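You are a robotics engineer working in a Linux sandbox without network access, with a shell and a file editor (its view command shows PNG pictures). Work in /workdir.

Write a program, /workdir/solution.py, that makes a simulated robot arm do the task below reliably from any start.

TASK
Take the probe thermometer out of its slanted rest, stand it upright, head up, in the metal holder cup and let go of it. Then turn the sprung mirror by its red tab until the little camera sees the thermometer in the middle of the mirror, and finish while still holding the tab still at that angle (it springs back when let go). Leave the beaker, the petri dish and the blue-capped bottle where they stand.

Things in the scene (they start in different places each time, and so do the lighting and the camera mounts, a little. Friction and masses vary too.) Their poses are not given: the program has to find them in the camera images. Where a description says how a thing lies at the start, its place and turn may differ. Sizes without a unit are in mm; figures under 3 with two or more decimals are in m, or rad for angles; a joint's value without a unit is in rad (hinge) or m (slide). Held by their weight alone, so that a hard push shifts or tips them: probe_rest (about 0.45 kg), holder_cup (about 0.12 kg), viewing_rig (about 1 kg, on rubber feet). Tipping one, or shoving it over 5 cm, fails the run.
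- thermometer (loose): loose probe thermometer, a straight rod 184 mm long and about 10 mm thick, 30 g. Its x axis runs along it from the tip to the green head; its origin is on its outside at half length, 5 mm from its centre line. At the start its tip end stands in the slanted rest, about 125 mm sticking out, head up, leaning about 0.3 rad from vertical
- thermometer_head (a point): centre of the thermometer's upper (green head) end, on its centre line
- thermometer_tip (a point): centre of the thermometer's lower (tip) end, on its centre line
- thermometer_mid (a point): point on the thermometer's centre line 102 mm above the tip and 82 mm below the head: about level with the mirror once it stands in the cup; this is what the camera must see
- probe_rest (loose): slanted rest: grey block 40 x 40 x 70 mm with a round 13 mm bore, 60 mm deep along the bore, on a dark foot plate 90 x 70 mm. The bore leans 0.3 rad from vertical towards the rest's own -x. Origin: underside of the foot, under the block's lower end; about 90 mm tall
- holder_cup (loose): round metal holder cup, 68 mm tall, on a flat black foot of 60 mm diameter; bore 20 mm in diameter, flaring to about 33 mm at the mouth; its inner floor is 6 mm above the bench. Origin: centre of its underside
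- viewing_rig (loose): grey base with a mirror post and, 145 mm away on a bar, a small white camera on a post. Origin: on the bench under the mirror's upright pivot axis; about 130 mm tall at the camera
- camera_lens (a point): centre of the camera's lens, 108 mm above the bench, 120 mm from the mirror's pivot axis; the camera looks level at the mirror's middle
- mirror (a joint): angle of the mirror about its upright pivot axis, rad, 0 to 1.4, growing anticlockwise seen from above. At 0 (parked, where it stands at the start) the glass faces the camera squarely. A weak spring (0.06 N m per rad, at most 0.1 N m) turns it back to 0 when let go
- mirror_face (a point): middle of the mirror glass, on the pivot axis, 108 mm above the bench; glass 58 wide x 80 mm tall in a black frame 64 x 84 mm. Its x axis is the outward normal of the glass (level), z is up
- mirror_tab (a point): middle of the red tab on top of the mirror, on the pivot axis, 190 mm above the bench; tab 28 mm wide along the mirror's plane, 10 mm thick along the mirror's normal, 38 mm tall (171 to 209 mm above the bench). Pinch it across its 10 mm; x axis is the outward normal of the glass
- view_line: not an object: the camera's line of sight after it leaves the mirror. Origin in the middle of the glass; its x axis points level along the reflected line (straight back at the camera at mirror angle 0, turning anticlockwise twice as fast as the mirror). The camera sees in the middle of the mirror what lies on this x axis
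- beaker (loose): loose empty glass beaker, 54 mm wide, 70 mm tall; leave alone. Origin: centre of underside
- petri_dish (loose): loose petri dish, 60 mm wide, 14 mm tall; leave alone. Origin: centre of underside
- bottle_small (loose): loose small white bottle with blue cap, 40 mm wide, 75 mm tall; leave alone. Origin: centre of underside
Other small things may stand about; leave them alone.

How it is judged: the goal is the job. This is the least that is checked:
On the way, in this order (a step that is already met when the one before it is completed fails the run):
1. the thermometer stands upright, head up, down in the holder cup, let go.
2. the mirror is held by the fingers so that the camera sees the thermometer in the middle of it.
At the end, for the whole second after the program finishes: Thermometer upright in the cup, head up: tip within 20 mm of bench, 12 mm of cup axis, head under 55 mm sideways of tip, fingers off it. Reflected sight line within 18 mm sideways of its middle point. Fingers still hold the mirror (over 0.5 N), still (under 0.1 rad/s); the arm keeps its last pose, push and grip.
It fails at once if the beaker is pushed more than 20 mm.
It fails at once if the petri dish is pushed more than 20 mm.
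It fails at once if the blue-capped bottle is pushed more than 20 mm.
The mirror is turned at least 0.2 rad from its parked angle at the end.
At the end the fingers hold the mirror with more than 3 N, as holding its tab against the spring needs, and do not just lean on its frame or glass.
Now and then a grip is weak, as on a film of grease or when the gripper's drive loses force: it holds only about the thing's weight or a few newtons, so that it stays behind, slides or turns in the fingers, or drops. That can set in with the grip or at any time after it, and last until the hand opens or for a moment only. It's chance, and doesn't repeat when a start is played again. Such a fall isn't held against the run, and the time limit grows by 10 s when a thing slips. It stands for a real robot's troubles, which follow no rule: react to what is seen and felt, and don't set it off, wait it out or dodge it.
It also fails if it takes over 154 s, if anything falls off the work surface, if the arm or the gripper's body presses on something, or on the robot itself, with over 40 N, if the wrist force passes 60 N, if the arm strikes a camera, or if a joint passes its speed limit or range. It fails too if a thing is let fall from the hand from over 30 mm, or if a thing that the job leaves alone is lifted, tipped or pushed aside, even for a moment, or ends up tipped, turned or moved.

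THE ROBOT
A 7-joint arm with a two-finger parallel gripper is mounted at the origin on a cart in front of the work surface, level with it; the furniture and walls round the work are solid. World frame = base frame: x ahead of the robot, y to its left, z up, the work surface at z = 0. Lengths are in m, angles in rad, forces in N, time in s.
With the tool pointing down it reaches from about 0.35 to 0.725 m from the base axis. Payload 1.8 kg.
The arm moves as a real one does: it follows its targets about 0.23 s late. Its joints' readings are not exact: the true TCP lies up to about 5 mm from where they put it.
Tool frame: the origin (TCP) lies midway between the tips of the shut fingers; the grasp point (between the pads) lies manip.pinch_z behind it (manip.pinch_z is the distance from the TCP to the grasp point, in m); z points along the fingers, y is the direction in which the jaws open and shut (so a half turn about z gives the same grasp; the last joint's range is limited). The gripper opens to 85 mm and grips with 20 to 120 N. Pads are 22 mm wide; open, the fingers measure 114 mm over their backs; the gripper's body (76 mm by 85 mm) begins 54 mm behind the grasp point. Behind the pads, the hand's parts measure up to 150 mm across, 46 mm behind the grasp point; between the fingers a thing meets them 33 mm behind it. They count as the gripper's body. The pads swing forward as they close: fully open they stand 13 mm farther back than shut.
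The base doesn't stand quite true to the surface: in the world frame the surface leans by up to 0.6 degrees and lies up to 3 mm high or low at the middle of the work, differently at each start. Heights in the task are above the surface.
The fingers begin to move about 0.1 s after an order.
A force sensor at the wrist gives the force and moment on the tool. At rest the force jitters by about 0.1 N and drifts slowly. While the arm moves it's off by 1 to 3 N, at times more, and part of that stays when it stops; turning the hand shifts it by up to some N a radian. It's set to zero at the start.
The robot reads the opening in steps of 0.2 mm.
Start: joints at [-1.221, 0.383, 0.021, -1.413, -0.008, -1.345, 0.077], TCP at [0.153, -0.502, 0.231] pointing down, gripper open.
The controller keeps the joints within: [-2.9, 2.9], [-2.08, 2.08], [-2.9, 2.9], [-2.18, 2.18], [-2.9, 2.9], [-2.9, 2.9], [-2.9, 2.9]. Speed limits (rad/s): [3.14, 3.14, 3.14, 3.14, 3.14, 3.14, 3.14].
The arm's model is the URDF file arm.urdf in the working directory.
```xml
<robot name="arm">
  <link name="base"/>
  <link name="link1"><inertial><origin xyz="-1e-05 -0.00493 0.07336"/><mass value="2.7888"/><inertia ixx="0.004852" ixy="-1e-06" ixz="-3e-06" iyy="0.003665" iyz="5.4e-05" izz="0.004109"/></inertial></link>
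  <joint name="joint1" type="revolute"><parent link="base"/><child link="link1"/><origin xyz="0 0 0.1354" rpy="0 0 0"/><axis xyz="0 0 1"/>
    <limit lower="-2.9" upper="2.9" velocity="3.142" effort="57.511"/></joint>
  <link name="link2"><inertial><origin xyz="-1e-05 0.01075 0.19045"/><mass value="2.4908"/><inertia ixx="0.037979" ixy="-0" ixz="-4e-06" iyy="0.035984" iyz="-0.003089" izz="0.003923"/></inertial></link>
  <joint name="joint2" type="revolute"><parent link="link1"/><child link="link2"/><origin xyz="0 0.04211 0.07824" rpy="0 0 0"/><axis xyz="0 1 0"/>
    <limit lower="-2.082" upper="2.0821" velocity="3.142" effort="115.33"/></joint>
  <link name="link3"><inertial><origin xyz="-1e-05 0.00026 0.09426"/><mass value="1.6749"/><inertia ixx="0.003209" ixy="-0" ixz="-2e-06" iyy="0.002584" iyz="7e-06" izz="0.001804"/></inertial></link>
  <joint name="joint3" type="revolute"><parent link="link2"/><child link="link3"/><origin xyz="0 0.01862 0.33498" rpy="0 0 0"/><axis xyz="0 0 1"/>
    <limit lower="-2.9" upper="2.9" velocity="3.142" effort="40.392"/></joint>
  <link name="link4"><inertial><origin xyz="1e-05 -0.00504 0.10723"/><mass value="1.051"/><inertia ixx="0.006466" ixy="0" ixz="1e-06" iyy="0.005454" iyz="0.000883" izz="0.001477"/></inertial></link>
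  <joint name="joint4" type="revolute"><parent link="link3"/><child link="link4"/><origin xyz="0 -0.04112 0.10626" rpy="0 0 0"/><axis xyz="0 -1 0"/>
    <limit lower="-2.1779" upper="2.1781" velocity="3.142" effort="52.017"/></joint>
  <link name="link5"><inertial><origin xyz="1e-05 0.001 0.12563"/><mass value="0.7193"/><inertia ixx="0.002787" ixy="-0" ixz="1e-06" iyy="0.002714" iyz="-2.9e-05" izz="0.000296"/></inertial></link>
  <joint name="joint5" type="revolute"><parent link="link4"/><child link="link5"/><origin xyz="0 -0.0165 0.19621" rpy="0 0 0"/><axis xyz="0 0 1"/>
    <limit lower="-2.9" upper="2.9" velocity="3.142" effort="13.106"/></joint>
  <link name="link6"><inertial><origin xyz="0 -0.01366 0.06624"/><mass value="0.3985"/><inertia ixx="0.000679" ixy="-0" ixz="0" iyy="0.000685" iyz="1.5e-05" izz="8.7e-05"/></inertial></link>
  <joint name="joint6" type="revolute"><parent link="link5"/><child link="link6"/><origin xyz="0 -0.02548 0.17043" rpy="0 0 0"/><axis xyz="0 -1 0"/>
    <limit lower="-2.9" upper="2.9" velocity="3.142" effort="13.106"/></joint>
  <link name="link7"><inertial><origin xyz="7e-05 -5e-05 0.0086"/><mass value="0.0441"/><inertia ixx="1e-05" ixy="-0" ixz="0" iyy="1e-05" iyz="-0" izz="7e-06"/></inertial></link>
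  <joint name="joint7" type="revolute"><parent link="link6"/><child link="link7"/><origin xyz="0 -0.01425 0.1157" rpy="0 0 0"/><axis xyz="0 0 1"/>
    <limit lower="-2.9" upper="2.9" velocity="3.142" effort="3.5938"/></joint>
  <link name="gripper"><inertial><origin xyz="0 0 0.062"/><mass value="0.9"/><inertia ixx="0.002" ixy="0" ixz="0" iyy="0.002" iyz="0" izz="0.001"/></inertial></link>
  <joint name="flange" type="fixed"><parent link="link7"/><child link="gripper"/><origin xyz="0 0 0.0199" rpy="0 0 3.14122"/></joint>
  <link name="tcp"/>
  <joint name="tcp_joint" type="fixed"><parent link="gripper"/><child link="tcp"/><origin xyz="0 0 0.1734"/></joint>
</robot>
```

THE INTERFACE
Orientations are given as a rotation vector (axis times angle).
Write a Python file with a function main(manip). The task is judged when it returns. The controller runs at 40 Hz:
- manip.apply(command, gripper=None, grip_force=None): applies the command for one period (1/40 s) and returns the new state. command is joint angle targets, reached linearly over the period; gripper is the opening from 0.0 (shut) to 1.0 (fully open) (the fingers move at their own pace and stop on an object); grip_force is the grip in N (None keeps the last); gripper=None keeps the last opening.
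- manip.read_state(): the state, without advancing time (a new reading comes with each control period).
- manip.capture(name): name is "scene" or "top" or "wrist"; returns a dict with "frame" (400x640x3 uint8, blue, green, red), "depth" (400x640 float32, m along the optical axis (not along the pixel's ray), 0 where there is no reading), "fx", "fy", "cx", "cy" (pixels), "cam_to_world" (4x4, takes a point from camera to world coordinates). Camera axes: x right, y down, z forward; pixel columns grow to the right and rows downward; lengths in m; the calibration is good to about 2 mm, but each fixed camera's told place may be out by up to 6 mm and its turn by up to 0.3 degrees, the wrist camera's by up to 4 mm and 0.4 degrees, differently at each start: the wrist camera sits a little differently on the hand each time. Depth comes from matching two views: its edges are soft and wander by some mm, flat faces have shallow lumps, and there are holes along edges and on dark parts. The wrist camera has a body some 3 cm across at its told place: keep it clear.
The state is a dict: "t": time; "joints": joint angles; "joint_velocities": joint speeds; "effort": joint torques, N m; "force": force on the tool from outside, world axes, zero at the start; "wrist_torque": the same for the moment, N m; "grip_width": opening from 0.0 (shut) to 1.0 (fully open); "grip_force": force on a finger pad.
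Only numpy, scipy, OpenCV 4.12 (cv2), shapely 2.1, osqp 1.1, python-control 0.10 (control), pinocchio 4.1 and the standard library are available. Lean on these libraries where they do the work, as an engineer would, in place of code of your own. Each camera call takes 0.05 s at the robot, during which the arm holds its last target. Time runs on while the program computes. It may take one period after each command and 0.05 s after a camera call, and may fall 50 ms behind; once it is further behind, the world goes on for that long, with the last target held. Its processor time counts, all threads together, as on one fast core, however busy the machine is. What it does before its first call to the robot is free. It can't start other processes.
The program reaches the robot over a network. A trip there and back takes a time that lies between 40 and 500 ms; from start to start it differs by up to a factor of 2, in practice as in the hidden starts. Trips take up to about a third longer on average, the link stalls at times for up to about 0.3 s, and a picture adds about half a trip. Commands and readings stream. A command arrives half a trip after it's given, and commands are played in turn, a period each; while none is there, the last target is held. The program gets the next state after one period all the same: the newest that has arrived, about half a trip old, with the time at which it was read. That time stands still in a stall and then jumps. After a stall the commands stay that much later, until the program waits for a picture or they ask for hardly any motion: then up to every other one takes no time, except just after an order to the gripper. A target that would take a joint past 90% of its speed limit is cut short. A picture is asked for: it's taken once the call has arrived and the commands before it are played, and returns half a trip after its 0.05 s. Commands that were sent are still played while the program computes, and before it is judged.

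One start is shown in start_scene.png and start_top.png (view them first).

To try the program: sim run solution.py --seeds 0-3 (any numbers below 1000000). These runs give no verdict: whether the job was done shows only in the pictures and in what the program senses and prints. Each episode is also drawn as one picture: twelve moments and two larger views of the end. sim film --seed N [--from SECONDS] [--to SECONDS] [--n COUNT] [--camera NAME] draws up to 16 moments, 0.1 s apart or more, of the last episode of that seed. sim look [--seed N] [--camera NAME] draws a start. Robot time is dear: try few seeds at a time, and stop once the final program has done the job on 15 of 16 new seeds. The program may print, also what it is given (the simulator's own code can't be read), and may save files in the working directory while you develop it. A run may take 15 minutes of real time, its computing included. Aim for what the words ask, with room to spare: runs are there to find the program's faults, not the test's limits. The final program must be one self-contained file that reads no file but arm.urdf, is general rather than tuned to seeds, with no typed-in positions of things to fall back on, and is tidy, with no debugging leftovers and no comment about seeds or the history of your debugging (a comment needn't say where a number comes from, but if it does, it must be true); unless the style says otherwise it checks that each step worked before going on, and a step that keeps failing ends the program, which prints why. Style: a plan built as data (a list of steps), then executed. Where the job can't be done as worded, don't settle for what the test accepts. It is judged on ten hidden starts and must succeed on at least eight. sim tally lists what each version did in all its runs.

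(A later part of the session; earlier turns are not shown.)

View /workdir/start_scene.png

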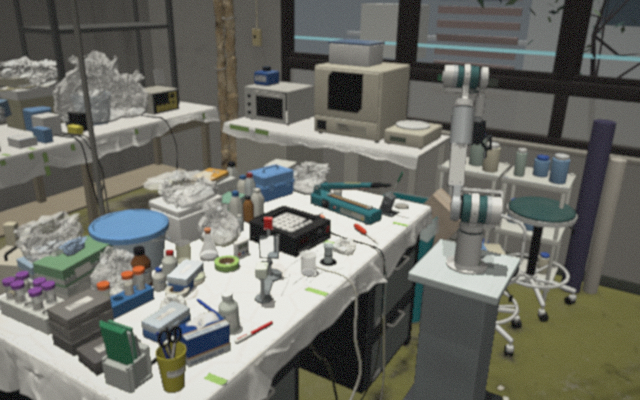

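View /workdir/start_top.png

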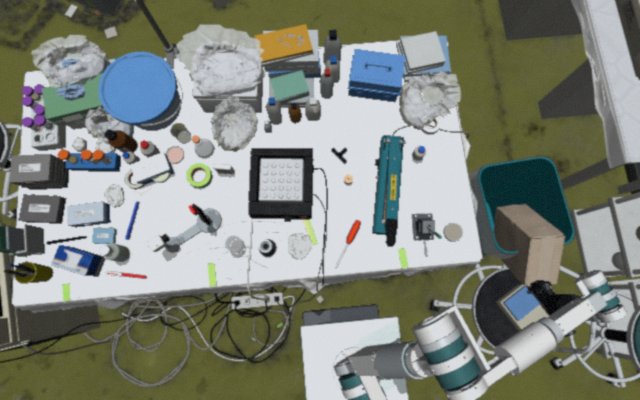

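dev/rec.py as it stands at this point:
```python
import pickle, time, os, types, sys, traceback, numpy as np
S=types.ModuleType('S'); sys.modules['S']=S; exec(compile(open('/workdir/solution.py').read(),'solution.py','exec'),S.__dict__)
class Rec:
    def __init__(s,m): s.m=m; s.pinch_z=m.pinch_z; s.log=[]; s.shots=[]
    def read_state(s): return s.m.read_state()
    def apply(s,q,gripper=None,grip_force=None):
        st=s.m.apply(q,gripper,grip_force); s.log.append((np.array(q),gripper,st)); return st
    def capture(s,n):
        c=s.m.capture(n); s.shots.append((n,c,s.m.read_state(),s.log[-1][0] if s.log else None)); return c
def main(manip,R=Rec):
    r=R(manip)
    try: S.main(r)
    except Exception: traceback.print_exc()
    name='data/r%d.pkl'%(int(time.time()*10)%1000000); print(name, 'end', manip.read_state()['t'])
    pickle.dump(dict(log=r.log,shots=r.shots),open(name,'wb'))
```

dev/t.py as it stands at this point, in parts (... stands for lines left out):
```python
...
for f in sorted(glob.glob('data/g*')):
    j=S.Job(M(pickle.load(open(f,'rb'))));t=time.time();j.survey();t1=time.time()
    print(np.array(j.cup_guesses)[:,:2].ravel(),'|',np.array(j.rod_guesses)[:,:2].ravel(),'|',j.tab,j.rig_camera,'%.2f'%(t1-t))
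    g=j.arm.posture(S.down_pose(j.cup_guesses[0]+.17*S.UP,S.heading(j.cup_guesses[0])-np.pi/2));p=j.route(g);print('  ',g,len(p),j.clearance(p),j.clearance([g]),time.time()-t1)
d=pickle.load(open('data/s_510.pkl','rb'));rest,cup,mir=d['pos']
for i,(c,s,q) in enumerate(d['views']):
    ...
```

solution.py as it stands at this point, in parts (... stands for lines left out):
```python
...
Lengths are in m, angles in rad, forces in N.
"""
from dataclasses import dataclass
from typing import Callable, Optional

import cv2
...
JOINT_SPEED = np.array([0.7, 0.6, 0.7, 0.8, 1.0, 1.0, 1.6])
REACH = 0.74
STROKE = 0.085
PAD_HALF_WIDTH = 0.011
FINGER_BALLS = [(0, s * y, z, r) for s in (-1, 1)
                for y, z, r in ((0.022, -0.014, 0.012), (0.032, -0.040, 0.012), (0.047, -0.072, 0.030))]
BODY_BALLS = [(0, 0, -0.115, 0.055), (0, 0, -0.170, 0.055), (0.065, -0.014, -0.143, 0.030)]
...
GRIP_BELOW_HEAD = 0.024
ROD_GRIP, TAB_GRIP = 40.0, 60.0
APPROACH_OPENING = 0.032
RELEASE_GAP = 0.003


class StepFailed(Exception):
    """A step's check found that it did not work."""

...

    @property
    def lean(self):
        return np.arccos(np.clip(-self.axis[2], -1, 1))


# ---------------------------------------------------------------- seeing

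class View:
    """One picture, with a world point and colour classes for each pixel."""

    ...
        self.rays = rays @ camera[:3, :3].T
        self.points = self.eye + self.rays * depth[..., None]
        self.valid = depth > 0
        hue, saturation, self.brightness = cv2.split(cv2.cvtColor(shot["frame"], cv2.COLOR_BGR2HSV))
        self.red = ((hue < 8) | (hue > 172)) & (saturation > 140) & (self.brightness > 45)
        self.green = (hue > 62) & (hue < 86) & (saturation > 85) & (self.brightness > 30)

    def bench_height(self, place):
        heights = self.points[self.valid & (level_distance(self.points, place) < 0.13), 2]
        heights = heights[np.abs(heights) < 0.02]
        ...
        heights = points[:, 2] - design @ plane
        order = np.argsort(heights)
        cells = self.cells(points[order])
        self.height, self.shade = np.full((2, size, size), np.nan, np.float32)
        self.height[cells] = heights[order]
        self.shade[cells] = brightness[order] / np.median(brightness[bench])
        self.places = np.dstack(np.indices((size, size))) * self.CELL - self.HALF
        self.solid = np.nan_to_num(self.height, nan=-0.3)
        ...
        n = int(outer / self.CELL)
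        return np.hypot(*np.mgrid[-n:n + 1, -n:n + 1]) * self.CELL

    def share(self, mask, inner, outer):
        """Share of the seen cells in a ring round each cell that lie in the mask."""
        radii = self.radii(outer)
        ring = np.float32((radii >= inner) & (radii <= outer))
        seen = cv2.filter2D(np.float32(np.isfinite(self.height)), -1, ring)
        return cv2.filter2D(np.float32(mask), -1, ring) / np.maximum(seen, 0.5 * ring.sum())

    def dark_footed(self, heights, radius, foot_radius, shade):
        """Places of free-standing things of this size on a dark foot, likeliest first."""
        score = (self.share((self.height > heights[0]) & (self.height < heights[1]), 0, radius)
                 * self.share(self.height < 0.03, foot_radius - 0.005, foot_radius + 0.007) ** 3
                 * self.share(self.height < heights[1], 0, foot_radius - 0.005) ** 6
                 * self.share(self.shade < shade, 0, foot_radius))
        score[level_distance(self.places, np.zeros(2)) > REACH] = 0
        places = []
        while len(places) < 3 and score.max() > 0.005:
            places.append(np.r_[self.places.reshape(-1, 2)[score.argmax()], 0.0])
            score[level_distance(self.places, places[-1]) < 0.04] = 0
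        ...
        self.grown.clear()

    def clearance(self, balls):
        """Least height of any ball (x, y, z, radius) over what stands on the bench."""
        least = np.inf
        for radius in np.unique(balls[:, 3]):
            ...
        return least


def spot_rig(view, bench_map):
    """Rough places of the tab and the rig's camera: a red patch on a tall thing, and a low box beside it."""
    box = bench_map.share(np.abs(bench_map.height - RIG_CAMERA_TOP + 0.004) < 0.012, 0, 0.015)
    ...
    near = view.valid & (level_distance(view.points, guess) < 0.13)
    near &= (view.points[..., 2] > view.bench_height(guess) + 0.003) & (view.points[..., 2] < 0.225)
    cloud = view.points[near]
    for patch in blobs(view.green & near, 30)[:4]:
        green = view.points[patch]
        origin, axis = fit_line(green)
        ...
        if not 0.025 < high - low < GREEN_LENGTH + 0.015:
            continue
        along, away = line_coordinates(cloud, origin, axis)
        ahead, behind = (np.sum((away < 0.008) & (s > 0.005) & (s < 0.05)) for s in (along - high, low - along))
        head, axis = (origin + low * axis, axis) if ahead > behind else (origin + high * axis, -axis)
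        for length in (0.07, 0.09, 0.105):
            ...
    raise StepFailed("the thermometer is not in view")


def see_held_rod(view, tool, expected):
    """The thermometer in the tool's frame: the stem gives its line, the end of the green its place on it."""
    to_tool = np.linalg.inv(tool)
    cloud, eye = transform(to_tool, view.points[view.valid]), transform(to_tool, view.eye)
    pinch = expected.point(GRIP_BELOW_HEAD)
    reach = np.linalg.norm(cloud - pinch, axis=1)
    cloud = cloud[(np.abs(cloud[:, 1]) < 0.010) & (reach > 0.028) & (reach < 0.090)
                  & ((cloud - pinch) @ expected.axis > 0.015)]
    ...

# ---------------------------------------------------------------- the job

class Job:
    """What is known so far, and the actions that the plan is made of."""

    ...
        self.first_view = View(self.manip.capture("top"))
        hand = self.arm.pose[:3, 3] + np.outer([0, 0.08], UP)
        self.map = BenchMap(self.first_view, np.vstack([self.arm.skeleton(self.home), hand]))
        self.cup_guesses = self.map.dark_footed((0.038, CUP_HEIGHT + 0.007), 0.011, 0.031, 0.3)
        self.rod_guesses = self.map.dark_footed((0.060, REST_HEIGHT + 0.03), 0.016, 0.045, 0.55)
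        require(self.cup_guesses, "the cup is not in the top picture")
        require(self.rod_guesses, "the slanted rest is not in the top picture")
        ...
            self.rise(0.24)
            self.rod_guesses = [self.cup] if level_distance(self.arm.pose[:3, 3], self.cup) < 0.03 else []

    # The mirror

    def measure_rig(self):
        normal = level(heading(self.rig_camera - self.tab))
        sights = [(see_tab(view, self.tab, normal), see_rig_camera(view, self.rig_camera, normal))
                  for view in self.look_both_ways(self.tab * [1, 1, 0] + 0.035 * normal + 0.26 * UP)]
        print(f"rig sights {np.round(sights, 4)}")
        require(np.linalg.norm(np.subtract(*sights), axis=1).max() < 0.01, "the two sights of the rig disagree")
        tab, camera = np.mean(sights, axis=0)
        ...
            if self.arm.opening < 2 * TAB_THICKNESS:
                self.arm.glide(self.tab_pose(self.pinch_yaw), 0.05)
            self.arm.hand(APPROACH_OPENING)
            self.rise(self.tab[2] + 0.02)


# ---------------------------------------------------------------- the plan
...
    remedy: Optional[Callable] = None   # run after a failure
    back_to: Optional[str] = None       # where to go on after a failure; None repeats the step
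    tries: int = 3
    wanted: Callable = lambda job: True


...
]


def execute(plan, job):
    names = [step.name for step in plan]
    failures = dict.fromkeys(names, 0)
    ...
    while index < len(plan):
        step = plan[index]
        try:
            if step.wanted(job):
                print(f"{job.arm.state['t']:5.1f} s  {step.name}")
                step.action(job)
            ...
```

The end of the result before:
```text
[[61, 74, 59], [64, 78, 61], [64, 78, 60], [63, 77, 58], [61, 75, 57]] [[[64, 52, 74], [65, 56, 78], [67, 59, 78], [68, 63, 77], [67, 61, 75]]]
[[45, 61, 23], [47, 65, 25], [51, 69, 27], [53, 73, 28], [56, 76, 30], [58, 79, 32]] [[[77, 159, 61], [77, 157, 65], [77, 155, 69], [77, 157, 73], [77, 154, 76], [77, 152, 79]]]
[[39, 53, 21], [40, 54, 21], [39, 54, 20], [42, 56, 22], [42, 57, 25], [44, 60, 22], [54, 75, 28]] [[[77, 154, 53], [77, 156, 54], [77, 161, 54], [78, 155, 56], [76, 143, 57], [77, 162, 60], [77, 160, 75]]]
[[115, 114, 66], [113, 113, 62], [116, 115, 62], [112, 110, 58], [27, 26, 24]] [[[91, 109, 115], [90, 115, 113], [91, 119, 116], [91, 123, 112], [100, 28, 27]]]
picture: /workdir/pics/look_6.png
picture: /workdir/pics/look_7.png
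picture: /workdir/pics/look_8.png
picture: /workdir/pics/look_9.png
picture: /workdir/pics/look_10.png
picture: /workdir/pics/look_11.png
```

```bash
cd /workdir; python3 -c "
import cv2,numpy as np
im=[cv2.imread(f'pics/look_{i}.png') for i in range(6,12)]
cv2.imwrite('/tmp/a.png',np.vstack([np.hstack(im[:3]),np.hstack(im[3:])]))"
```

View /tmp/a.png

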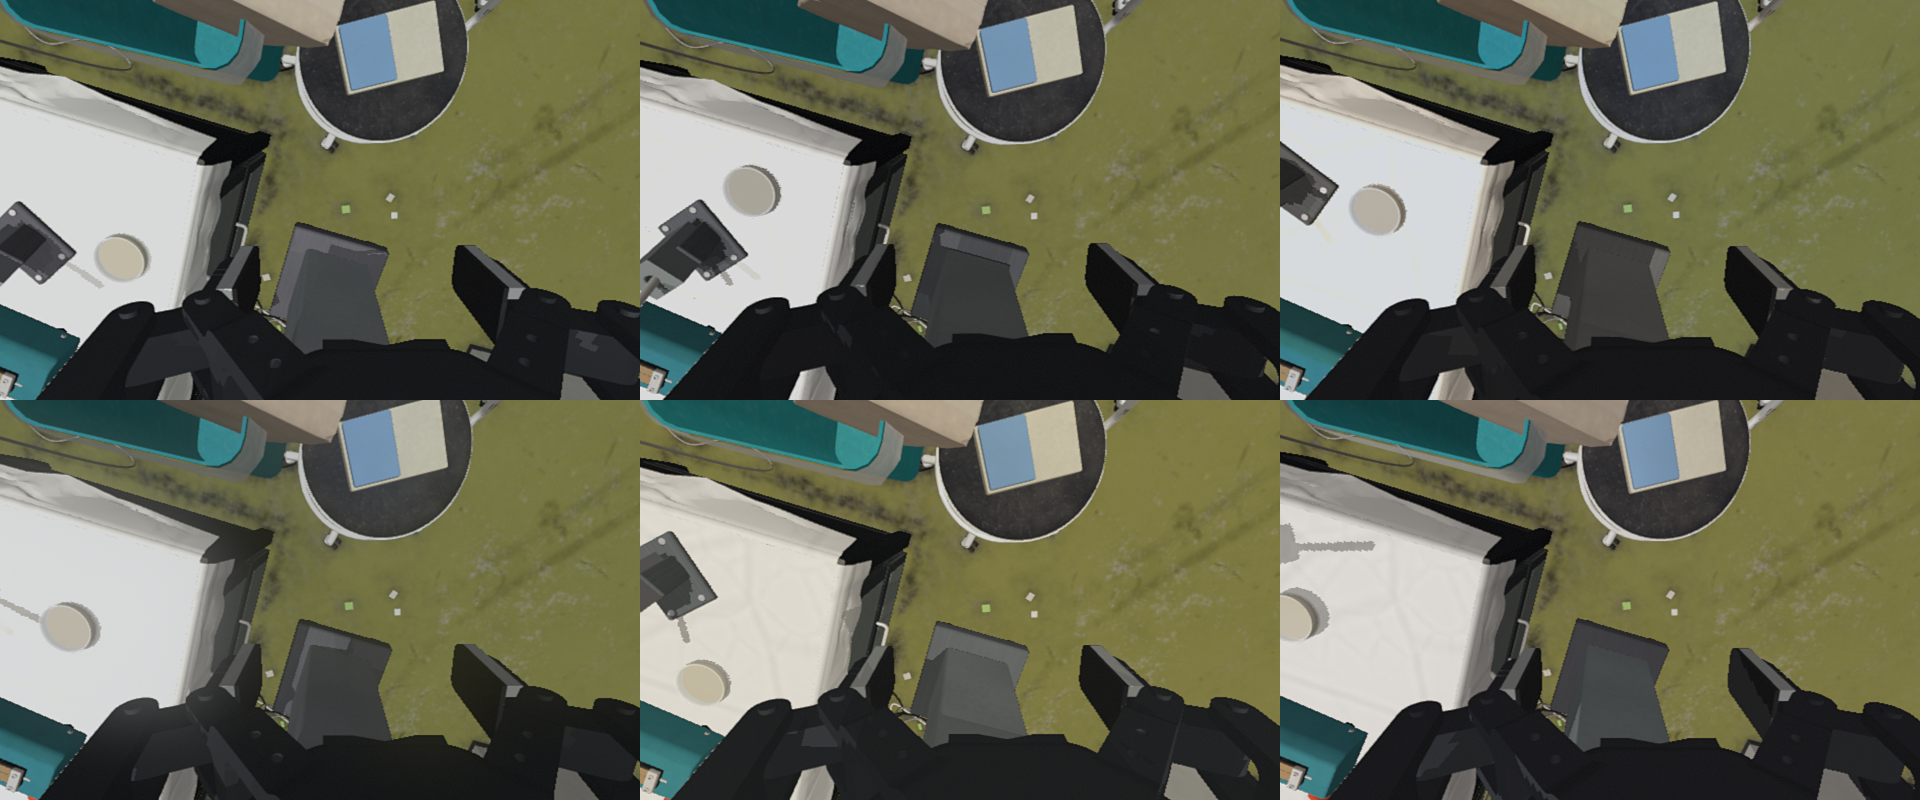

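```bash
cd /workdir; python3 - <<'E'
s=open('solution.py').read()
def rep(a,b):
    global s
    assert s.count(a)==1,a
    s=s.replace(a,b)
def between(a,b,new):
    global s
    i=s.index(a);j=s.index(b,i);s=s[:i]+new+s[j:]
between("        hue, saturation, self.brightness","    def bench_height",'''        # Hue and chroma, unlike saturation, stay much the same under glare.
        hue, _, self.brightness = cv2.split(cv2.cvtColor(shot["frame"], cv2.COLOR_BGR2HSV))
        blue, green, red = cv2.split(shot["frame"])
        chroma = self.brightness - cv2.min(cv2.min(blue, green), red)
        self.red = ((hue < 9) | (hue > 171)) & (chroma > 22) & (chroma > 0.25 * self.brightness)
        self.green = (hue > 50) & (hue < 85) & (chroma > 8) & (chroma > 0.1 * self.brightness)

''')
rep("""        self.height, self.shade = np.full((2, size, size), np.nan, np.float32)
""","""        self.height, self.darkness = np.full((size, size), np.nan), np.zeros((size, size))
""")
rep("self.shade[cells] = brightness[order] / np.median(brightness[bench])","self.darkness[cells] = np.maximum(1 - brightness[order] / np.median(brightness[bench]), 0)")
rep('''    def share(self, mask, inner, outer):
        """Share of the seen cells in a ring round each cell that lie in the mask."""''','''    def share(self, values, inner, outer):
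        """Mean of the values over the seen cells in a ring round each cell."""''')
rep("np.float32(mask), -1, ring","np.float32(values), -1, ring")
rep("foot_radius, shade):","foot_radius):")
rep("self.share(self.shade < shade, 0, foot_radius)","self.share(self.darkness ** 3, 0, foot_radius)")
rep("score.max() > 0.005","score.max() > 0.002")
rep("0.011, 0.031, 0.3)","0.011, 0.031)");rep("0.016, 0.045, 0.55)","0.016, 0.045)")
between('        """Least height of any ball','def spot_rig','''        """Height of each ball (x, y, z, radius) over what stands on the bench."""
        gaps = np.empty(balls.shape[:-1])
        for radius in np.unique(balls[..., 3]):
            if radius not in self.grown:
                radii = self.radii(radius)
                dome = np.sqrt(np.maximum(radius ** 2 - radii ** 2, 0))
                self.grown[radius] = ndimage.grey_dilation(self.solid, footprint=radii <= radius, structure=dome)
            these = balls[..., 3] == radius
            gaps[these] = balls[these][:, 2] - self.grown[radius][self.cells(balls[these])]
        return gaps


''')
rep("blobs(view.green & near, 30)[:4]","blobs(view.green & near, 30)[:6]")
rep("(away < 0.008) & (s > 0.005)","(away < 0.006) & (s > 0.005)")
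rep("    pinch = expected.point(GRIP_BELOW_HEAD)\n","    pinch = expected.point((PAD_CENTRE - expected.head) @ expected.axis)\n")
rep("PAD_HALF_WIDTH = 0.011\n","PAD_HALF_WIDTH = 0.011\n")
rep("def see_held_rod(view, tool, expected):","def see_held_rod(view, tool, expected, grasp_point):")
rep("PAD_CENTRE - expected","grasp_point - expected")
between("class Job:","    # The mirror\n",'''class RodIs(Enum):
    LOOSE, GRIPPED, LIFTED, STANDING = range(4)


class Job:
    """What is known so far, and the actions that the plan is made of."""

    def __init__(self, manip):
        self.manip = manip
        self.arm = Arm(manip)
        self.home = self.arm.joints.copy()
        self.first_view = self.map = None
        self.cup_guesses, self.rod_guesses = [], []
        self.cup = self.tab = self.rig_camera = None
        self.rod_is = RodIs.LOOSE
        self.rod = None     # in the world, as last seen free
        self.held = None    # in the tool's frame, while in the fingers
        self.cup_yaw = self.pinch_yaw = self.pinch_width = None

    # Getting about

    def clearance(self, joints):
        return self.map.clearance(self.arm.balls(joints, self.held)).min()

    def raised(self, joints, height):
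        """The same hand attitude with the TCP at least this high, drawn in as far as reach demands."""
        pose = self.arm.forward(joints)
        pose[2, 3] = max(pose[2, 3], height)
        for _ in range(8):
            result = self.arm.inverse(pose, joints)
            if result is not None:
                return result
            pose = shifted(pose, -0.02 * level(heading(pose[:3, 3])))
        return joints

    def route(self, goal):
        """The lowest way to the goal that keeps its distance, or near its ends what distance they have."""
        start = self.arm.joints
        for height in (0.0, *np.arange(0.18, 0.52, 0.03)):
            path = rounded_path([start, self.raised(start, height), self.raised(goal, height), goal])
            balls = np.array([self.arm.balls(joints, self.held) for joints in path[::2]])
            gaps = self.map.clearance(balls)
            allowed = [gaps[end].min() - 0.005 + 0.15 * np.linalg.norm(balls - balls[end], axis=-1) for end in (0, -1)]
            if np.all(gaps > np.minimum(np.minimum(*allowed), TRAVEL_GAP)):
                return path
        raise StepFailed("no clear way over the bench")

    def travel(self, goal):
        require(goal is not None, "the pose is out of reach")
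        require(self.arm.play(self.route(goal), 20.0), "the arm met something on its way")

    def look_from(self, position, yaw):
        """Picture with the hand pointing down at a position, or as near to it as it can be."""
        inwards = -level(heading(position))
        for shift in np.arange(0, 0.16, 0.02):
            for nudge in (inwards, UP, -inwards):
                goal = self.arm.posture(down_pose(position + shift * nudge, yaw))
                if goal is not None and goal[3] < -0.3 and self.clearance(goal) > 0.015:
                    self.travel(goal)
                    return self.arm.look()
        raise StepFailed("no pose to look from")

    def look_both_ways(self, position, yaw):
        """Two pictures half a turn of the hand apart; errors in the camera's mount cancel in their mean."""
        outwards = heading(position)
        for side in sorted((yaw, yaw + np.pi), key=lambda side: abs(wrap(outwards - side) - self.arm.joints[6])):
            yield self.look_from(position, side)

    def look_at(self, place, sideways):
        """Picture of a place on the bench from above the tallest things, and from one side if asked."""
        outwards = heading(place)
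        position = place * [1, 1, 0] + 0.255 * UP - 0.02 * level(outwards) + sideways * level(outwards + np.pi / 2)
        return self.look_from(position, outwards)

    def back_away(self):
        self.arm.move(shifted(self.arm.pose, -STAND_OFF * self.arm.pose[:3, 2]), 0.07)

    # Finding things

    def survey(self):
        self.first_view = View(self.manip.capture("top"))
        hand = self.arm.pose[:3, 3] + np.outer([0, 0.08], UP)
        self.map = BenchMap(self.first_view, np.vstack([self.arm.skeleton(self.home), hand]))
        self.cup_guesses = self.map.dark_footed((0.038, CUP_HEIGHT + 0.007), 0.011, 0.031)
        self.rod_guesses = self.map.dark_footed((0.060, REST_HEIGHT + 0.03), 0.016, 0.045)
        require(self.cup_guesses, "the cup is not in the top picture")
        require(self.rod_guesses, "the slanted rest is not in the top picture")
        self.tab, self.rig_camera = spot_rig(self.first_view, self.map)
        self.map.set_column(self.tab, 0.02, TAB_TOP)
        self.map.set_column(self.rod_guesses[0], 0.06, 0.2)

    def measure_cup(self):
        """Measure the cup, and from the two pictures' difference the wrist camera's sideways offset."""
        guess = self.cup_guesses[0]
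        self.cup_guesses = self.cup_guesses[1:] + [guess]
        views = self.look_both_ways(guess + 0.17 * UP, heading(guess) + np.pi / 2)
        first, second = (see_cup(view, guess) for view in views)
        require(level_distance(first, second) < 0.018, "the two sights of the cup disagree")
        self.cup = (first + second) / 2
        self.arm.camera_offset = self.arm.pose[:3, :3].T @ (self.cup - second) * [1, 1, 0]
        print(f"cup at {self.cup.round(4)}, camera offset {self.arm.camera_offset.round(4)}")

    def note_rod(self, rod):
        stands = (level_distance(rod.tip, self.cup) < 0.012 and rod.tip[2] - self.cup[2] < 0.02
                  and level_distance(rod.head, rod.tip) < 0.055 and rod.axis[2] < 0)
        self.rod, self.rod_is = rod, RodIs.STANDING if stands else RodIs.LOOSE
        print(f"thermometer head at {rod.head.round(4)}, leaning {rod.lean:.2f}")

    def find_rod(self):
        """Look where the thermometer is thought to be; with no such place left, search the top picture."""
        if not self.rod_guesses:
            self.travel(self.home)
            self.rod_guesses = spot_new_green(View(self.manip.capture("top")), self.first_view)
            require(self.rod_guesses, "the thermometer is nowhere within reach")
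        guess = self.rod_guesses.pop(0)
        try:
            self.note_rod(see_rod(self.look_at(guess, 0.0), guess))
        except StepFailed:
            self.note_rod(see_rod(self.look_at(guess, -0.12 * np.sign(guess[1])), guess))

    # The thermometer

    def grasps(self):
        """Grasps near the head, jaws level, fingers as nearly along the rod as what it lies on allows."""
        rod = self.rod
        grip = rod.point(GRIP_BELOW_HEAD)
        outwards = level(heading(rod.axis if rod.lean > 0.05 else rod.head))
        for tilt in (min(rod.lean, 0.4), 0.2, 0.0):
            z_axis = np.sin(tilt) * outwards - np.cos(tilt) * UP
            x_axis = np.cos(tilt) * outwards + np.sin(tilt) * UP
            depth = (ROD_RADIUS - PAD_HALF_WIDTH * np.sin(tilt)) / np.cos(tilt) if rod.lies else self.manip.pinch_z
            for flip in (1, -1) if rod.lean < 0.45 else (1,):
                yield make_pose(np.c_[flip * x_axis, np.cross(z_axis, flip * x_axis), z_axis], grip + depth * z_axis)

    def reach_rod(self):
        """Go to just above the thermometer, look again, and put the open fingers round it."""
        self.map.cap(self.rod.point(0.1) * (not self.rod.lies), 0.09, REST_HEIGHT)
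        for grasp in self.grasps():
            above = self.arm.posture(shifted(grasp, -STAND_OFF * grasp[:3, 2]))
            approach = None if above is None else self.arm.line(above, grasp, 5)
            if approach is not None and self.clearance(approach[-1]) > -0.02:
                break
        else:
            raise StepFailed("the hand has no room to take the thermometer")
        self.arm.send(self.arm.joints, gripper=APPROACH_OPENING / STROKE)
        self.travel(above)
        self.note_rod(see_rod(self.arm.look(), self.rod.head))
        grasp = max(self.grasps(), key=lambda pose: np.trace(grasp[:3, :3].T @ pose[:3, :3]))
        self.arm.move(shifted(grasp, -0.05 * grasp[:3, 2]), 0.05)
        if self.rod.lies:
            # The pads must end just above the surface, closer than the camera can tell: feel for it.
            self.arm.move(shifted(grasp, 0.006 * UP), 0.03, 6.0)
            self.arm.glide(shifted(grasp, -0.006 * UP), 0.003, 4.0)
            self.arm.move(shifted(self.arm.pose, 0.002 * UP), 0.02)
        else:
            self.arm.move(grasp, 0.04, 6.0)

    def rod_in_fingers(self):
        return 0.006 < self.arm.opening < 0.014

    def check_hold(self):
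        """Measure the thermometer in the hand; returns how far it has slid since it was last measured."""
        require(self.rod_in_fingers(), "the thermometer is not in the fingers")
        before = self.held
        self.held = see_held_rod(self.arm.look(), self.arm.pose, before, -self.manip.pinch_z * UP)
        slid = (self.held.head - before.head) @ self.held.axis
        print(f"held: head {self.held.head.round(4)} tip {self.held.tip.round(4)} slid {slid:.4f} width {self.arm.opening:.4f} force {self.arm.state['grip_force']:.1f}")
        return slid

    def grip_rod(self):
        self.arm.hand(0.0, ROD_GRIP)
        self.held, self.rod_is = self.rod.moved(np.linalg.inv(self.arm.pose)), RodIs.GRIPPED
        self.check_hold()

    def way_out(self):
        return UP if self.rod.lies else -self.rod.axis

    def lifted_by(self):
        return (self.held.moved(self.arm.pose).head - self.rod.head) @ self.way_out()

    def ease_rod(self):
        """Lift a little, while the thermometer is still guided, and see that it comes along."""
        self.arm.move(shifted(self.arm.pose, 0.022 * self.way_out()), 0.04)
        require(self.check_hold() < 0.004, "the thermometer stays behind")

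    def draw_rod(self):
        self.rod_is = RodIs.LIFTED
        for _ in range(3):
            self.arm.move(shifted(self.arm.pose, (BORE_DEPTH + 0.025 - self.lifted_by()) * self.way_out()), 0.08)
            self.check_hold()
            if self.lifted_by() > BORE_DEPTH + 0.012:
                return
        raise StepFailed("the thermometer does not come free")

    def upright_pose(self, tip_height, yaw):
        """Tool pose that holds the thermometer upright on the cup's axis."""
        rotation = down_pose(np.zeros(3), yaw)[:3, :3] @ Rotation.align_vectors(UP, self.held.axis)[0].as_matrix()
        return make_pose(rotation, self.cup + tip_height * UP - rotation @ self.held.tip)

    def carry_rod(self):
        """Bring the thermometer upright over the cup, with the hand turned where it has room to go down."""
        choices = []
        for yaw in np.arange(0, 2 * np.pi, np.pi / 12):
            over = self.arm.posture(self.upright_pose(CUP_HEIGHT + 0.035, yaw))
            descent = None if over is None else self.arm.line(over, self.upright_pose(CUP_FLOOR, yaw), 3)
            room = 0.0 if descent is None else self.map.clearance(self.arm.balls(descent[-1])).min()
            if room > 0.01:
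                choices.append((np.abs(over - self.arm.joints).sum() - 100 * min(room, 0.05), yaw, over))
        require(choices, "no room to stand the thermometer in the cup")
        _, self.cup_yaw, over = min(choices, key=lambda choice: choice[0])
        self.travel(over)
        self.check_hold()

    def lower_rod(self):
        self.arm.move(self.upright_pose(CUP_HEIGHT + 0.012, self.cup_yaw), 0.05)
        self.arm.move(self.upright_pose(CUP_FLOOR + 0.022, self.cup_yaw), 0.04, 5.0)
        self.check_hold()
        self.arm.glide(self.upright_pose(CUP_FLOOR + RELEASE_GAP, self.cup_yaw), 0.02, 5.0)

    def open_hand(self, opening):
        self.held, self.rod_is = None, RodIs.LOOSE
        self.arm.hand(opening)
        require(self.arm.opening > opening - 0.01, "the hand did not open")
        self.arm.pause(0.3)
        self.back_away()

    def release_rod(self):
        self.open_hand(STROKE)
        self.map.set_column(self.cup, 0.045, CUP_FLOOR + ROD_LENGTH)
        self.rod_guesses = [self.cup]

    def measure_standing_rod(self):
        sights = [see_rod(self.look_at(self.cup, sideways), self.cup) for sideways in (-0.12, 0.12)]
        middles = [rod.point(ROD_MID) for rod in sights]
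        self.note_rod(Rod(np.mean([rod.head for rod in sights], axis=0), unit(sum(rod.axis for rod in sights))))
        print(f"standing: middles {np.round(middles, 4).tolist()}, tip off by {(self.rod.tip - self.cup).round(4)}")
        require(self.rod_is is RodIs.STANDING, "the thermometer does not stand in the cup")
        require(level_distance(*middles) < 0.01, "the two sights of the thermometer disagree")

    def put_rod_back(self):
        """Remedy at the pick: set the thermometer down where it was taken and get clear for a new grip."""
        if self.held is not None and self.rod_in_fingers():
            self.arm.glide(shifted(self.arm.pose, -max(self.lifted_by() - 0.003, 0) * self.way_out()), 0.015, 5.0)
        self.open_hand(APPROACH_OPENING)
        self.arm.hand(STROKE)
        self.rod_guesses = [self.rod.head]

    def recover_rod(self):
        """Remedy on the way: lift a thermometer that is still held, or free the hand to fetch a fallen one."""
        if self.rod_in_fingers():
            tip_height = self.held.moved(self.arm.pose).tip[2]
            self.arm.move(shifted(self.arm.pose, max(CUP_HEIGHT + 0.035 - tip_height, 0) * UP), 0.05)
        else:
            near = [place for place in (self.cup, self.rod.tip) if level_distance(self.arm.pose[:3, 3], place) < 0.1]
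            self.open_hand(STROKE)
            self.rod_guesses = near[:1]

''')
rep("from typing","from enum import Enum\nfrom typing")
rep("RELEASE_GAP = 0.003\n","RELEASE_GAP = 0.003\nSTAND_OFF = 0.065\nTRAVEL_GAP = 0.035\n")
rep("""        return np.arccos(np.clip(-self.axis[2], -1, 1))
""","""        return np.arccos(np.clip(-self.axis[2], -1, 1))

    @property
    def lies(self):
        return self.lean > 1.0
""")
rep("self.look_both_ways(self.tab * [1, 1, 0] + 0.035 * normal + 0.26 * UP)]","self.look_both_ways(self.tab * [1, 1, 0] + 0.055 * normal + 0.265 * UP, heading(normal))]")
rep('print(f"rig sights {np.round(sights, 4)}")','print(f"rig sights {np.round(sights, 4).tolist()}")')
rep("            self.rise(self.tab[2] + 0.02)\n","            self.back_away()\n")
rep("        self.map.cap(self.rod.point(0.1) * (not self.rod.lies), 0.09, REST_HEIGHT)\n","        if not self.rod.lies:\n            self.map.cap(self.rod.point(0.1), 0.09, REST_HEIGHT)\n")
between("    wanted: Callable","def execute",'''    when: Optional[RodIs] = None        # skipped unless the thermometer is in this state


FIND, RIG = "find the thermometer", "measure the rig"
PLAN = [
    Step("survey the bench", Job.survey),
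    Step("measure the cup", Job.measure_cup),
    Step(FIND, Job.find_rod, tries=6, when=RodIs.LOOSE),
    Step("reach for it", Job.reach_rod, Job.put_rod_back, FIND, when=RodIs.LOOSE),
    Step("grip it", Job.grip_rod, Job.put_rod_back, FIND, when=RodIs.LOOSE),
    Step("ease it up", Job.ease_rod, Job.put_rod_back, FIND, tries=4, when=RodIs.GRIPPED),
    Step("draw it out", Job.draw_rod, Job.recover_rod, FIND, when=RodIs.GRIPPED),
    Step("carry it to the cup", Job.carry_rod, Job.recover_rod, FIND, when=RodIs.LIFTED),
    Step("lower it into the cup", Job.lower_rod, Job.recover_rod, FIND, when=RodIs.LIFTED),
    Step("let go of it", Job.release_rod, when=RodIs.LIFTED),
    Step("see it stand", Job.measure_standing_rod, back_to=FIND),
    Step(RIG, Job.measure_rig),
    Step("pinch the tab", Job.pinch_tab, Job.park_mirror, RIG),
    Step("turn the mirror", Job.turn_mirror, Job.park_mirror, RIG),
    Step("hold the mirror", Job.hold_mirror, Job.park_mirror, RIG),
]


''')
rep("if step.wanted(job):","if step.when in (None, job.rod_is):")
open('solution.py','w').write(s)
E
sed -i 's/j.clearance(p),j.clearance(\[g\])/j.clearance(g)/' dev/t.py; OMP_NUM_THREADS=1 python3 dev/t.py | head -18 && time sim run dev/rec.py --seeds 6-9
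```

```text
[ 0.415  0.19   0.53   0.46   0.435 -0.105] | [ 0.63  -0.295  0.505  0.115  0.535  0.295] | [0.5205 0.4253 0.195 ] [0.415  0.5486 0.126 ] 0.32
   [ 0.5158  0.2864 -0.0077 -1.73    0.0024 -1.1252  1.6492] 132 0.11366164678984482 0.11224484443664551
[ 0.405  0.25   0.075 -0.11   0.665 -0.155] | [ 0.47  -0.33   0.51   0.1    0.53   0.275] | [0.53   0.4165 0.195 ] [0.4308 0.5371 0.126 ] 0.27
   [ 0.6353  0.3268 -0.0068 -1.6734  0.0024 -1.1414  1.646 ] 141 0.11694676032204904 0.12122297286987305
[ 0.465  0.235  0.735  0.075  0.515 -0.395] | [ 0.515 -0.37   0.725  0.095  0.535  0.285] | [0.5849 0.3959 0.195 ] [0.5055 0.5282 0.126 ] 0.30
   [ 0.5417  0.4207 -0.0048 -1.5346  0.0021 -1.1863  1.6397] 129 0.12151962541290817 0.11283063888549805
[ 0.385  0.285  0.075 -0.09   0.675 -0.295] | [ 0.525 -0.36   0.535  0.27   0.515  0.105] | [0.5037 0.4073 0.195 ] [0.4386 0.5538 0.126 ] 0.26
   [ 0.7189  0.3332 -0.0067 -1.6643  0.0024 -1.1441  1.6455] 140 0.11693552201859249 0.10221171379089355
[ 0.39   0.325  0.44  -0.11   0.66  -0.15 ] | [ 0.57  -0.34   0.515  0.11   0.53   0.275] | [0.4881 0.4234 0.195 ] [0.402 0.559 0.126] 0.26
   [ 0.7709  0.3927 -0.0054 -1.577   0.0023 -1.1719  1.6414] 142 0.11795671334435107 0.10947799682617188
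[ 0.35   0.23   0.585 -0.305  0.655 -0.15 ] | [ 0.565 -0.305  0.53   0.28   0.51   0.105] | [0.5352 0.4077 0.195 ] [0.435  0.5279 0.126 ] 0.25
   [ 0.6769  0.2081 -0.0094 -1.834   0.0022 -1.0995  1.6565] 141 0.10866433409033943 0.11432170867919922
Rod(head=array([ 0.465 , -0.3264,  0.197 ]), axis=array([ 0.3026, -0.2038, -0.9311]))
0.04384565353393555
Rod(head=array([ 0.462 , -0.3258,  0.1953]), axis=array([ 0.274 , -0.2263, -0.9347]))
0.0384366512298584
Rod(head=array([ 0.4622, -0.3296,  0.195 ]), axis=array([ 0.2908, -0.2331, -0.9279]))
0.03897571563720703
seed 6: ran (61.38 s, 0.64 s of it while the program computed)
  peaks (forces smoothed over 0.04 s; joint_speed as a share of its limit): {'wrist_N': 8.9, 'joint_speed': 0.52}
  printed:
      0.0 s  survey the bench
      0.0 s  measure the cup
    cup at [0.4081 0.2326 0.0095], camera offset [ 0.0007 -0.0004  0.    ]
      8.9 s  find the thermometer
    thermometer head at [ 0.4408 -0.2673  0.2048], leaning 0.36
     12.4 s  reach for it
    thermometer head at [ 0.4394 -0.266   0.2046], leaning 0.37
     18.8 s  grip it
    held: head [ 0.0002  0.002  -0.0432] tip [ 0.0006 -0.0011  0.1407] slid -0.0006 width 0.0091 force 38.9
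     19.8 s  ease it up
    held: head [-0.      0.0026 -0.0426] tip [-0.0019 -0.0021  0.1414] slid 0.0006 width 0.0091 force 38.9
     21.6 s  draw it out
    held: head [ 0.0002  0.001  -0.0432] tip [ 0.0002 -0.0003  0.1408] slid -0.0006 width 0.0091 force 38.9
     23.8 s  carry it to the cup
    held: head [-0.0006  0.0011 -0.0427] tip [ 0.002  -0.0013  0.1413] slid 0.0005 width 0.0091 force 38.9
     28.0 s  lower it into the cup
    held: head [-0.0005  0.0023 -0.0421] tip [ 0.0017 -0.0015  0.1419] slid 0.0006 width 0.0091 force 38.9
     33.6 s  let go of it
     36.5 s  see it stand
    thermometer head at [0.3872 0.2617 0.1935], leaning 0.22
    standing: middles [[0.3971, 0.2463, 0.1142], [0.3964, 0.2466, 0.1129]], tip off by [ 0.0007 -0.0051  0.0045]
     41.2 s  measure the rig
    rig sights [[[0.478, 0.3936, 0.2184], [0.3555, 0.4953, 0.1382]], [[0.4777, 0.3947, 0.2184], [0.3552, 0.4947, 0.1377]]]
     47.9 s  pinch the tab
    tab again [0.4787 0.3945 0.2189] [0.4779 0.3941 0.2184]
    pinch force [ 0.39875741  0.18126391 -2.73838718]
    pinch width 0.0091 force 59.8
     54.6 s  turn the mirror
    turning the mirror by 0.879
    pinch width 0.0091 force 60.9
     58.8 s  hold the mirror
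    pinch width 0.0091 force 60.9
    Done: the thermometer stands in the cup and the mirror is held on it.
    data/r200298.pkl end 59.75
seed 7: ran (69.41 s, 0.69 s of it while the program computed)
  peaks (forces smoothed over 0.04 s; joint_speed as a share of its limit): {'wrist_N': 8.68, 'joint_speed': 0.52}
  printed:
      0.0 s  survey the bench
      0.0 s  measure the cup
    cup at [0.4578 0.265  0.0064], camera offset [0.0007 0.0013 0.    ]
      9.6 s  find the thermometer
    thermometer head at [ 0.4149 -0.2728  0.1985], leaning 0.36
     13.9 s  reach for it
    thermometer head at [ 0.4147 -0.2729  0.1986], leaning 0.36
     21.1 s  grip it
    held: head [-0.0003  0.0004 -0.0434] tip [ 1.000e-03 -1.000e-04  1.405e-01] slid -0.0008 width 0.0091 force 39.0
     22.3 s  ease it up
    held: head [-0.0021 -0.0001 -0.042 ] tip [0.0011 0.0011 0.142 ] slid 0.0014 width 0.0091 force 38.9
     24.5 s  draw it out
    held: head [-0.0004  0.0007 -0.0437] tip [1.400e-03 1.000e-04 1.403e-01] slid -0.0017 width 0.0091 force 38.9
     27.0 s  carry it to the cup
    held: head [-0.0008  0.0002 -0.0427] tip [0.0018 0.0002 0.1413] slid 0.0010 width 0.0091 force 39.0
     31.5 s  lower it into the cup
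    held: head [-0.0004  0.     -0.0433] tip [0.0013 0.0006 0.1407] slid -0.0006 width 0.0091 force 39.0
     38.1 s  let go of it
     41.3 s  see it stand
    thermometer head at [0.4343 0.2929 0.1902], leaning 0.23
    standing: middles [[0.4454, 0.2779, 0.1107], [0.4461, 0.2781, 0.1101]], tip off by [ 0.0021 -0.0055  0.0047]
     46.5 s  measure the rig
    rig sights [[[0.5155, 0.4363, 0.2174], [0.4266, 0.5684, 0.1369]], [[0.5152, 0.4364, 0.2172], [0.4262, 0.5676, 0.1361]]]
     54.1 s  pinch the tab
    tab again [0.5161 0.4366 0.2179] [0.5153 0.4363 0.2173]
    pinch force [-0.22149534  0.10745019 -2.27532249]
    pinch width 0.0093 force 59.7
     61.8 s  turn the mirror
    turning the mirror by 1.067
    pinch width 0.0093 force 61.0
     66.5 s  hold the mirror
    pinch width 0.0093 force 61.0
    Done: the thermometer stands in the cup and the mirror is held on it.
    data/r200468.pkl end 67.625
seed 8: ran (69.92 s, 0.68 s of it while the program computed)
  peaks (forces smoothed over 0.04 s; joint_speed as a share of its limit): {'wrist_N': 8.71, 'joint_speed': 0.52}
  printed:
      0.0 s  survey the bench
      0.0 s  measure the cup
    cup at [0.3619 0.2403 0.0043], camera offset [0.0013 0.0016 0.    ]
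      9.7 s  find the thermometer
    thermometer head at [ 0.4714 -0.3443  0.2008], leaning 0.37
     13.8 s  reach for it
    thermometer head at [ 0.4714 -0.3437  0.2019], leaning 0.35
     21.1 s  grip it
    held: head [ 0.0002  0.0006 -0.0447] tip [ 0.0021 -0.001   0.1393] slid -0.0020 width 0.0091 force 38.9
     22.2 s  ease it up
    held: head [-0.0009  0.0001 -0.0436] tip [ 0.0017 -0.0009  0.1404] slid 0.0011 width 0.0091 force 38.9
     24.4 s  draw it out
    held: head [-0.0006 -0.0002 -0.044 ] tip [0.0031 0.0006 0.14  ] slid -0.0004 width 0.0091 force 38.9
     26.9 s  carry it to the cup
    held: head [-0.0004  0.0001 -0.044 ] tip [ 0.003  -0.0003  0.1399] slid -0.0001 width 0.0091 force 38.9
     32.0 s  lower it into the cup
    held: head [-0.0004  0.0008 -0.0439] tip [ 0.0026 -0.0005  0.1401] slid 0.0001 width 0.0091 force 38.9
     38.6 s  let go of it
     41.8 s  see it stand
    thermometer head at [0.3272 0.2265 0.1877], leaning 0.23
    standing: middles [[0.3454, 0.2334, 0.1079], [0.3445, 0.2335, 0.108]], tip off by [0.005  0.0018 0.0044]
     47.1 s  measure the rig
    rig sights [[[0.5758, 0.378, 0.2132], [0.4881, 0.5102, 0.1319]], [[0.5755, 0.379, 0.2128], [0.4887, 0.5108, 0.1317]]]
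     55.1 s  pinch the tab
    tab again [0.5762 0.3784 0.2134] [0.5757 0.3785 0.213 ]
    pinch force [ 0.05292341  0.14101549 -1.75254378]
    pinch width 0.0091 force 59.5
     63.0 s  turn the mirror
    turning the mirror by 0.774
    pinch width 0.0091 force 60.6
     67.0 s  hold the mirror
    pinch width 0.0091 force 60.6
    Done: the thermometer stands in the cup and the mirror is held on it.
    data/r200463.pkl end 68.1333
seed 9: ran (69.99 s, 0.74 s of it while the program computed)
  peaks (forces smoothed over 0.04 s; joint_speed as a share of its limit): {'wrist_N': 9.57, 'joint_speed': 0.52}
  printed:
      0.0 s  survey the bench
      0.0 s  measure the cup
    cup at [0.4416 0.2773 0.0035], camera offset [-0.0002 -0.0013  0.    ]
      9.3 s  find the thermometer
    thermometer head at [ 0.5454 -0.3216  0.2013], leaning 0.37
     13.3 s  reach for it
    thermometer head at [ 0.5444 -0.3208  0.2016], leaning 0.38
     20.8 s  grip it
    held: head [ 0.0004  0.001  -0.0448] tip [-0.0012 -0.0002  0.1392] slid -0.0021 width 0.0091 force 38.9
     22.0 s  ease it up
    held: head [-0.001   0.0014 -0.0427] tip [-0.0009 -0.0007  0.1413] slid 0.0020 width 0.0091 force 38.9
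     24.3 s  draw it out
    held: head [-0.0002  0.0009 -0.0436] tip [-0.001  -0.0003  0.1403] slid -0.0009 width 0.0091 force 38.9
     26.9 s  carry it to the cup
    held: head [-0.0014  0.0021 -0.0423] tip [ 0.0009 -0.0017  0.1417] slid 0.0013 width 0.0091 force 39.0
     31.6 s  lower it into the cup
    held: head [-0.001   0.0019 -0.0427] tip [ 0.0002 -0.0018  0.1412] slid -0.0005 width 0.0091 force 38.9
     38.1 s  let go of it
     41.4 s  see it stand
    thermometer head at [0.4174 0.3031 0.1879], leaning 0.22
    standing: middles [[0.4301, 0.2904, 0.1082], [0.4295, 0.2898, 0.1076]], tip off by [ 0.0034 -0.0033  0.0048]
     46.6 s  measure the rig
    rig sights [[[0.4915, 0.4256, 0.2121], [0.4166, 0.5642, 0.1299]], [[0.491, 0.4257, 0.2114], [0.4163, 0.565, 0.1308]]]
     54.4 s  pinch the tab
    tab again [0.4914 0.4255 0.2122] [0.4913 0.4256 0.2118]
    pinch force [-0.13911879  0.33389975 -1.69984908]
    pinch width 0.0091 force 59.6
     62.2 s  turn the mirror
    turning the mirror by 1.111
    pinch width 0.0091 force 60.7
     67.0 s  hold the mirror
    pinch width 0.0091 force 60.7
    Done: the thermometer stands in the cup and the mirror is held on it.
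    data/r200430.pkl end 68.2083
seed 6 drawn, picture: /workdir/pics/film_14_6.png
seed 7 drawn, picture: /workdir/pics/film_14_7.png
seed 8 drawn, picture: /workdir/pics/film_14_8.png
seed 9 drawn, picture: /workdir/pics/film_14_9.png
4 run

real	3m3.338s
user	0m0.035s
sys	0m0.000s
```

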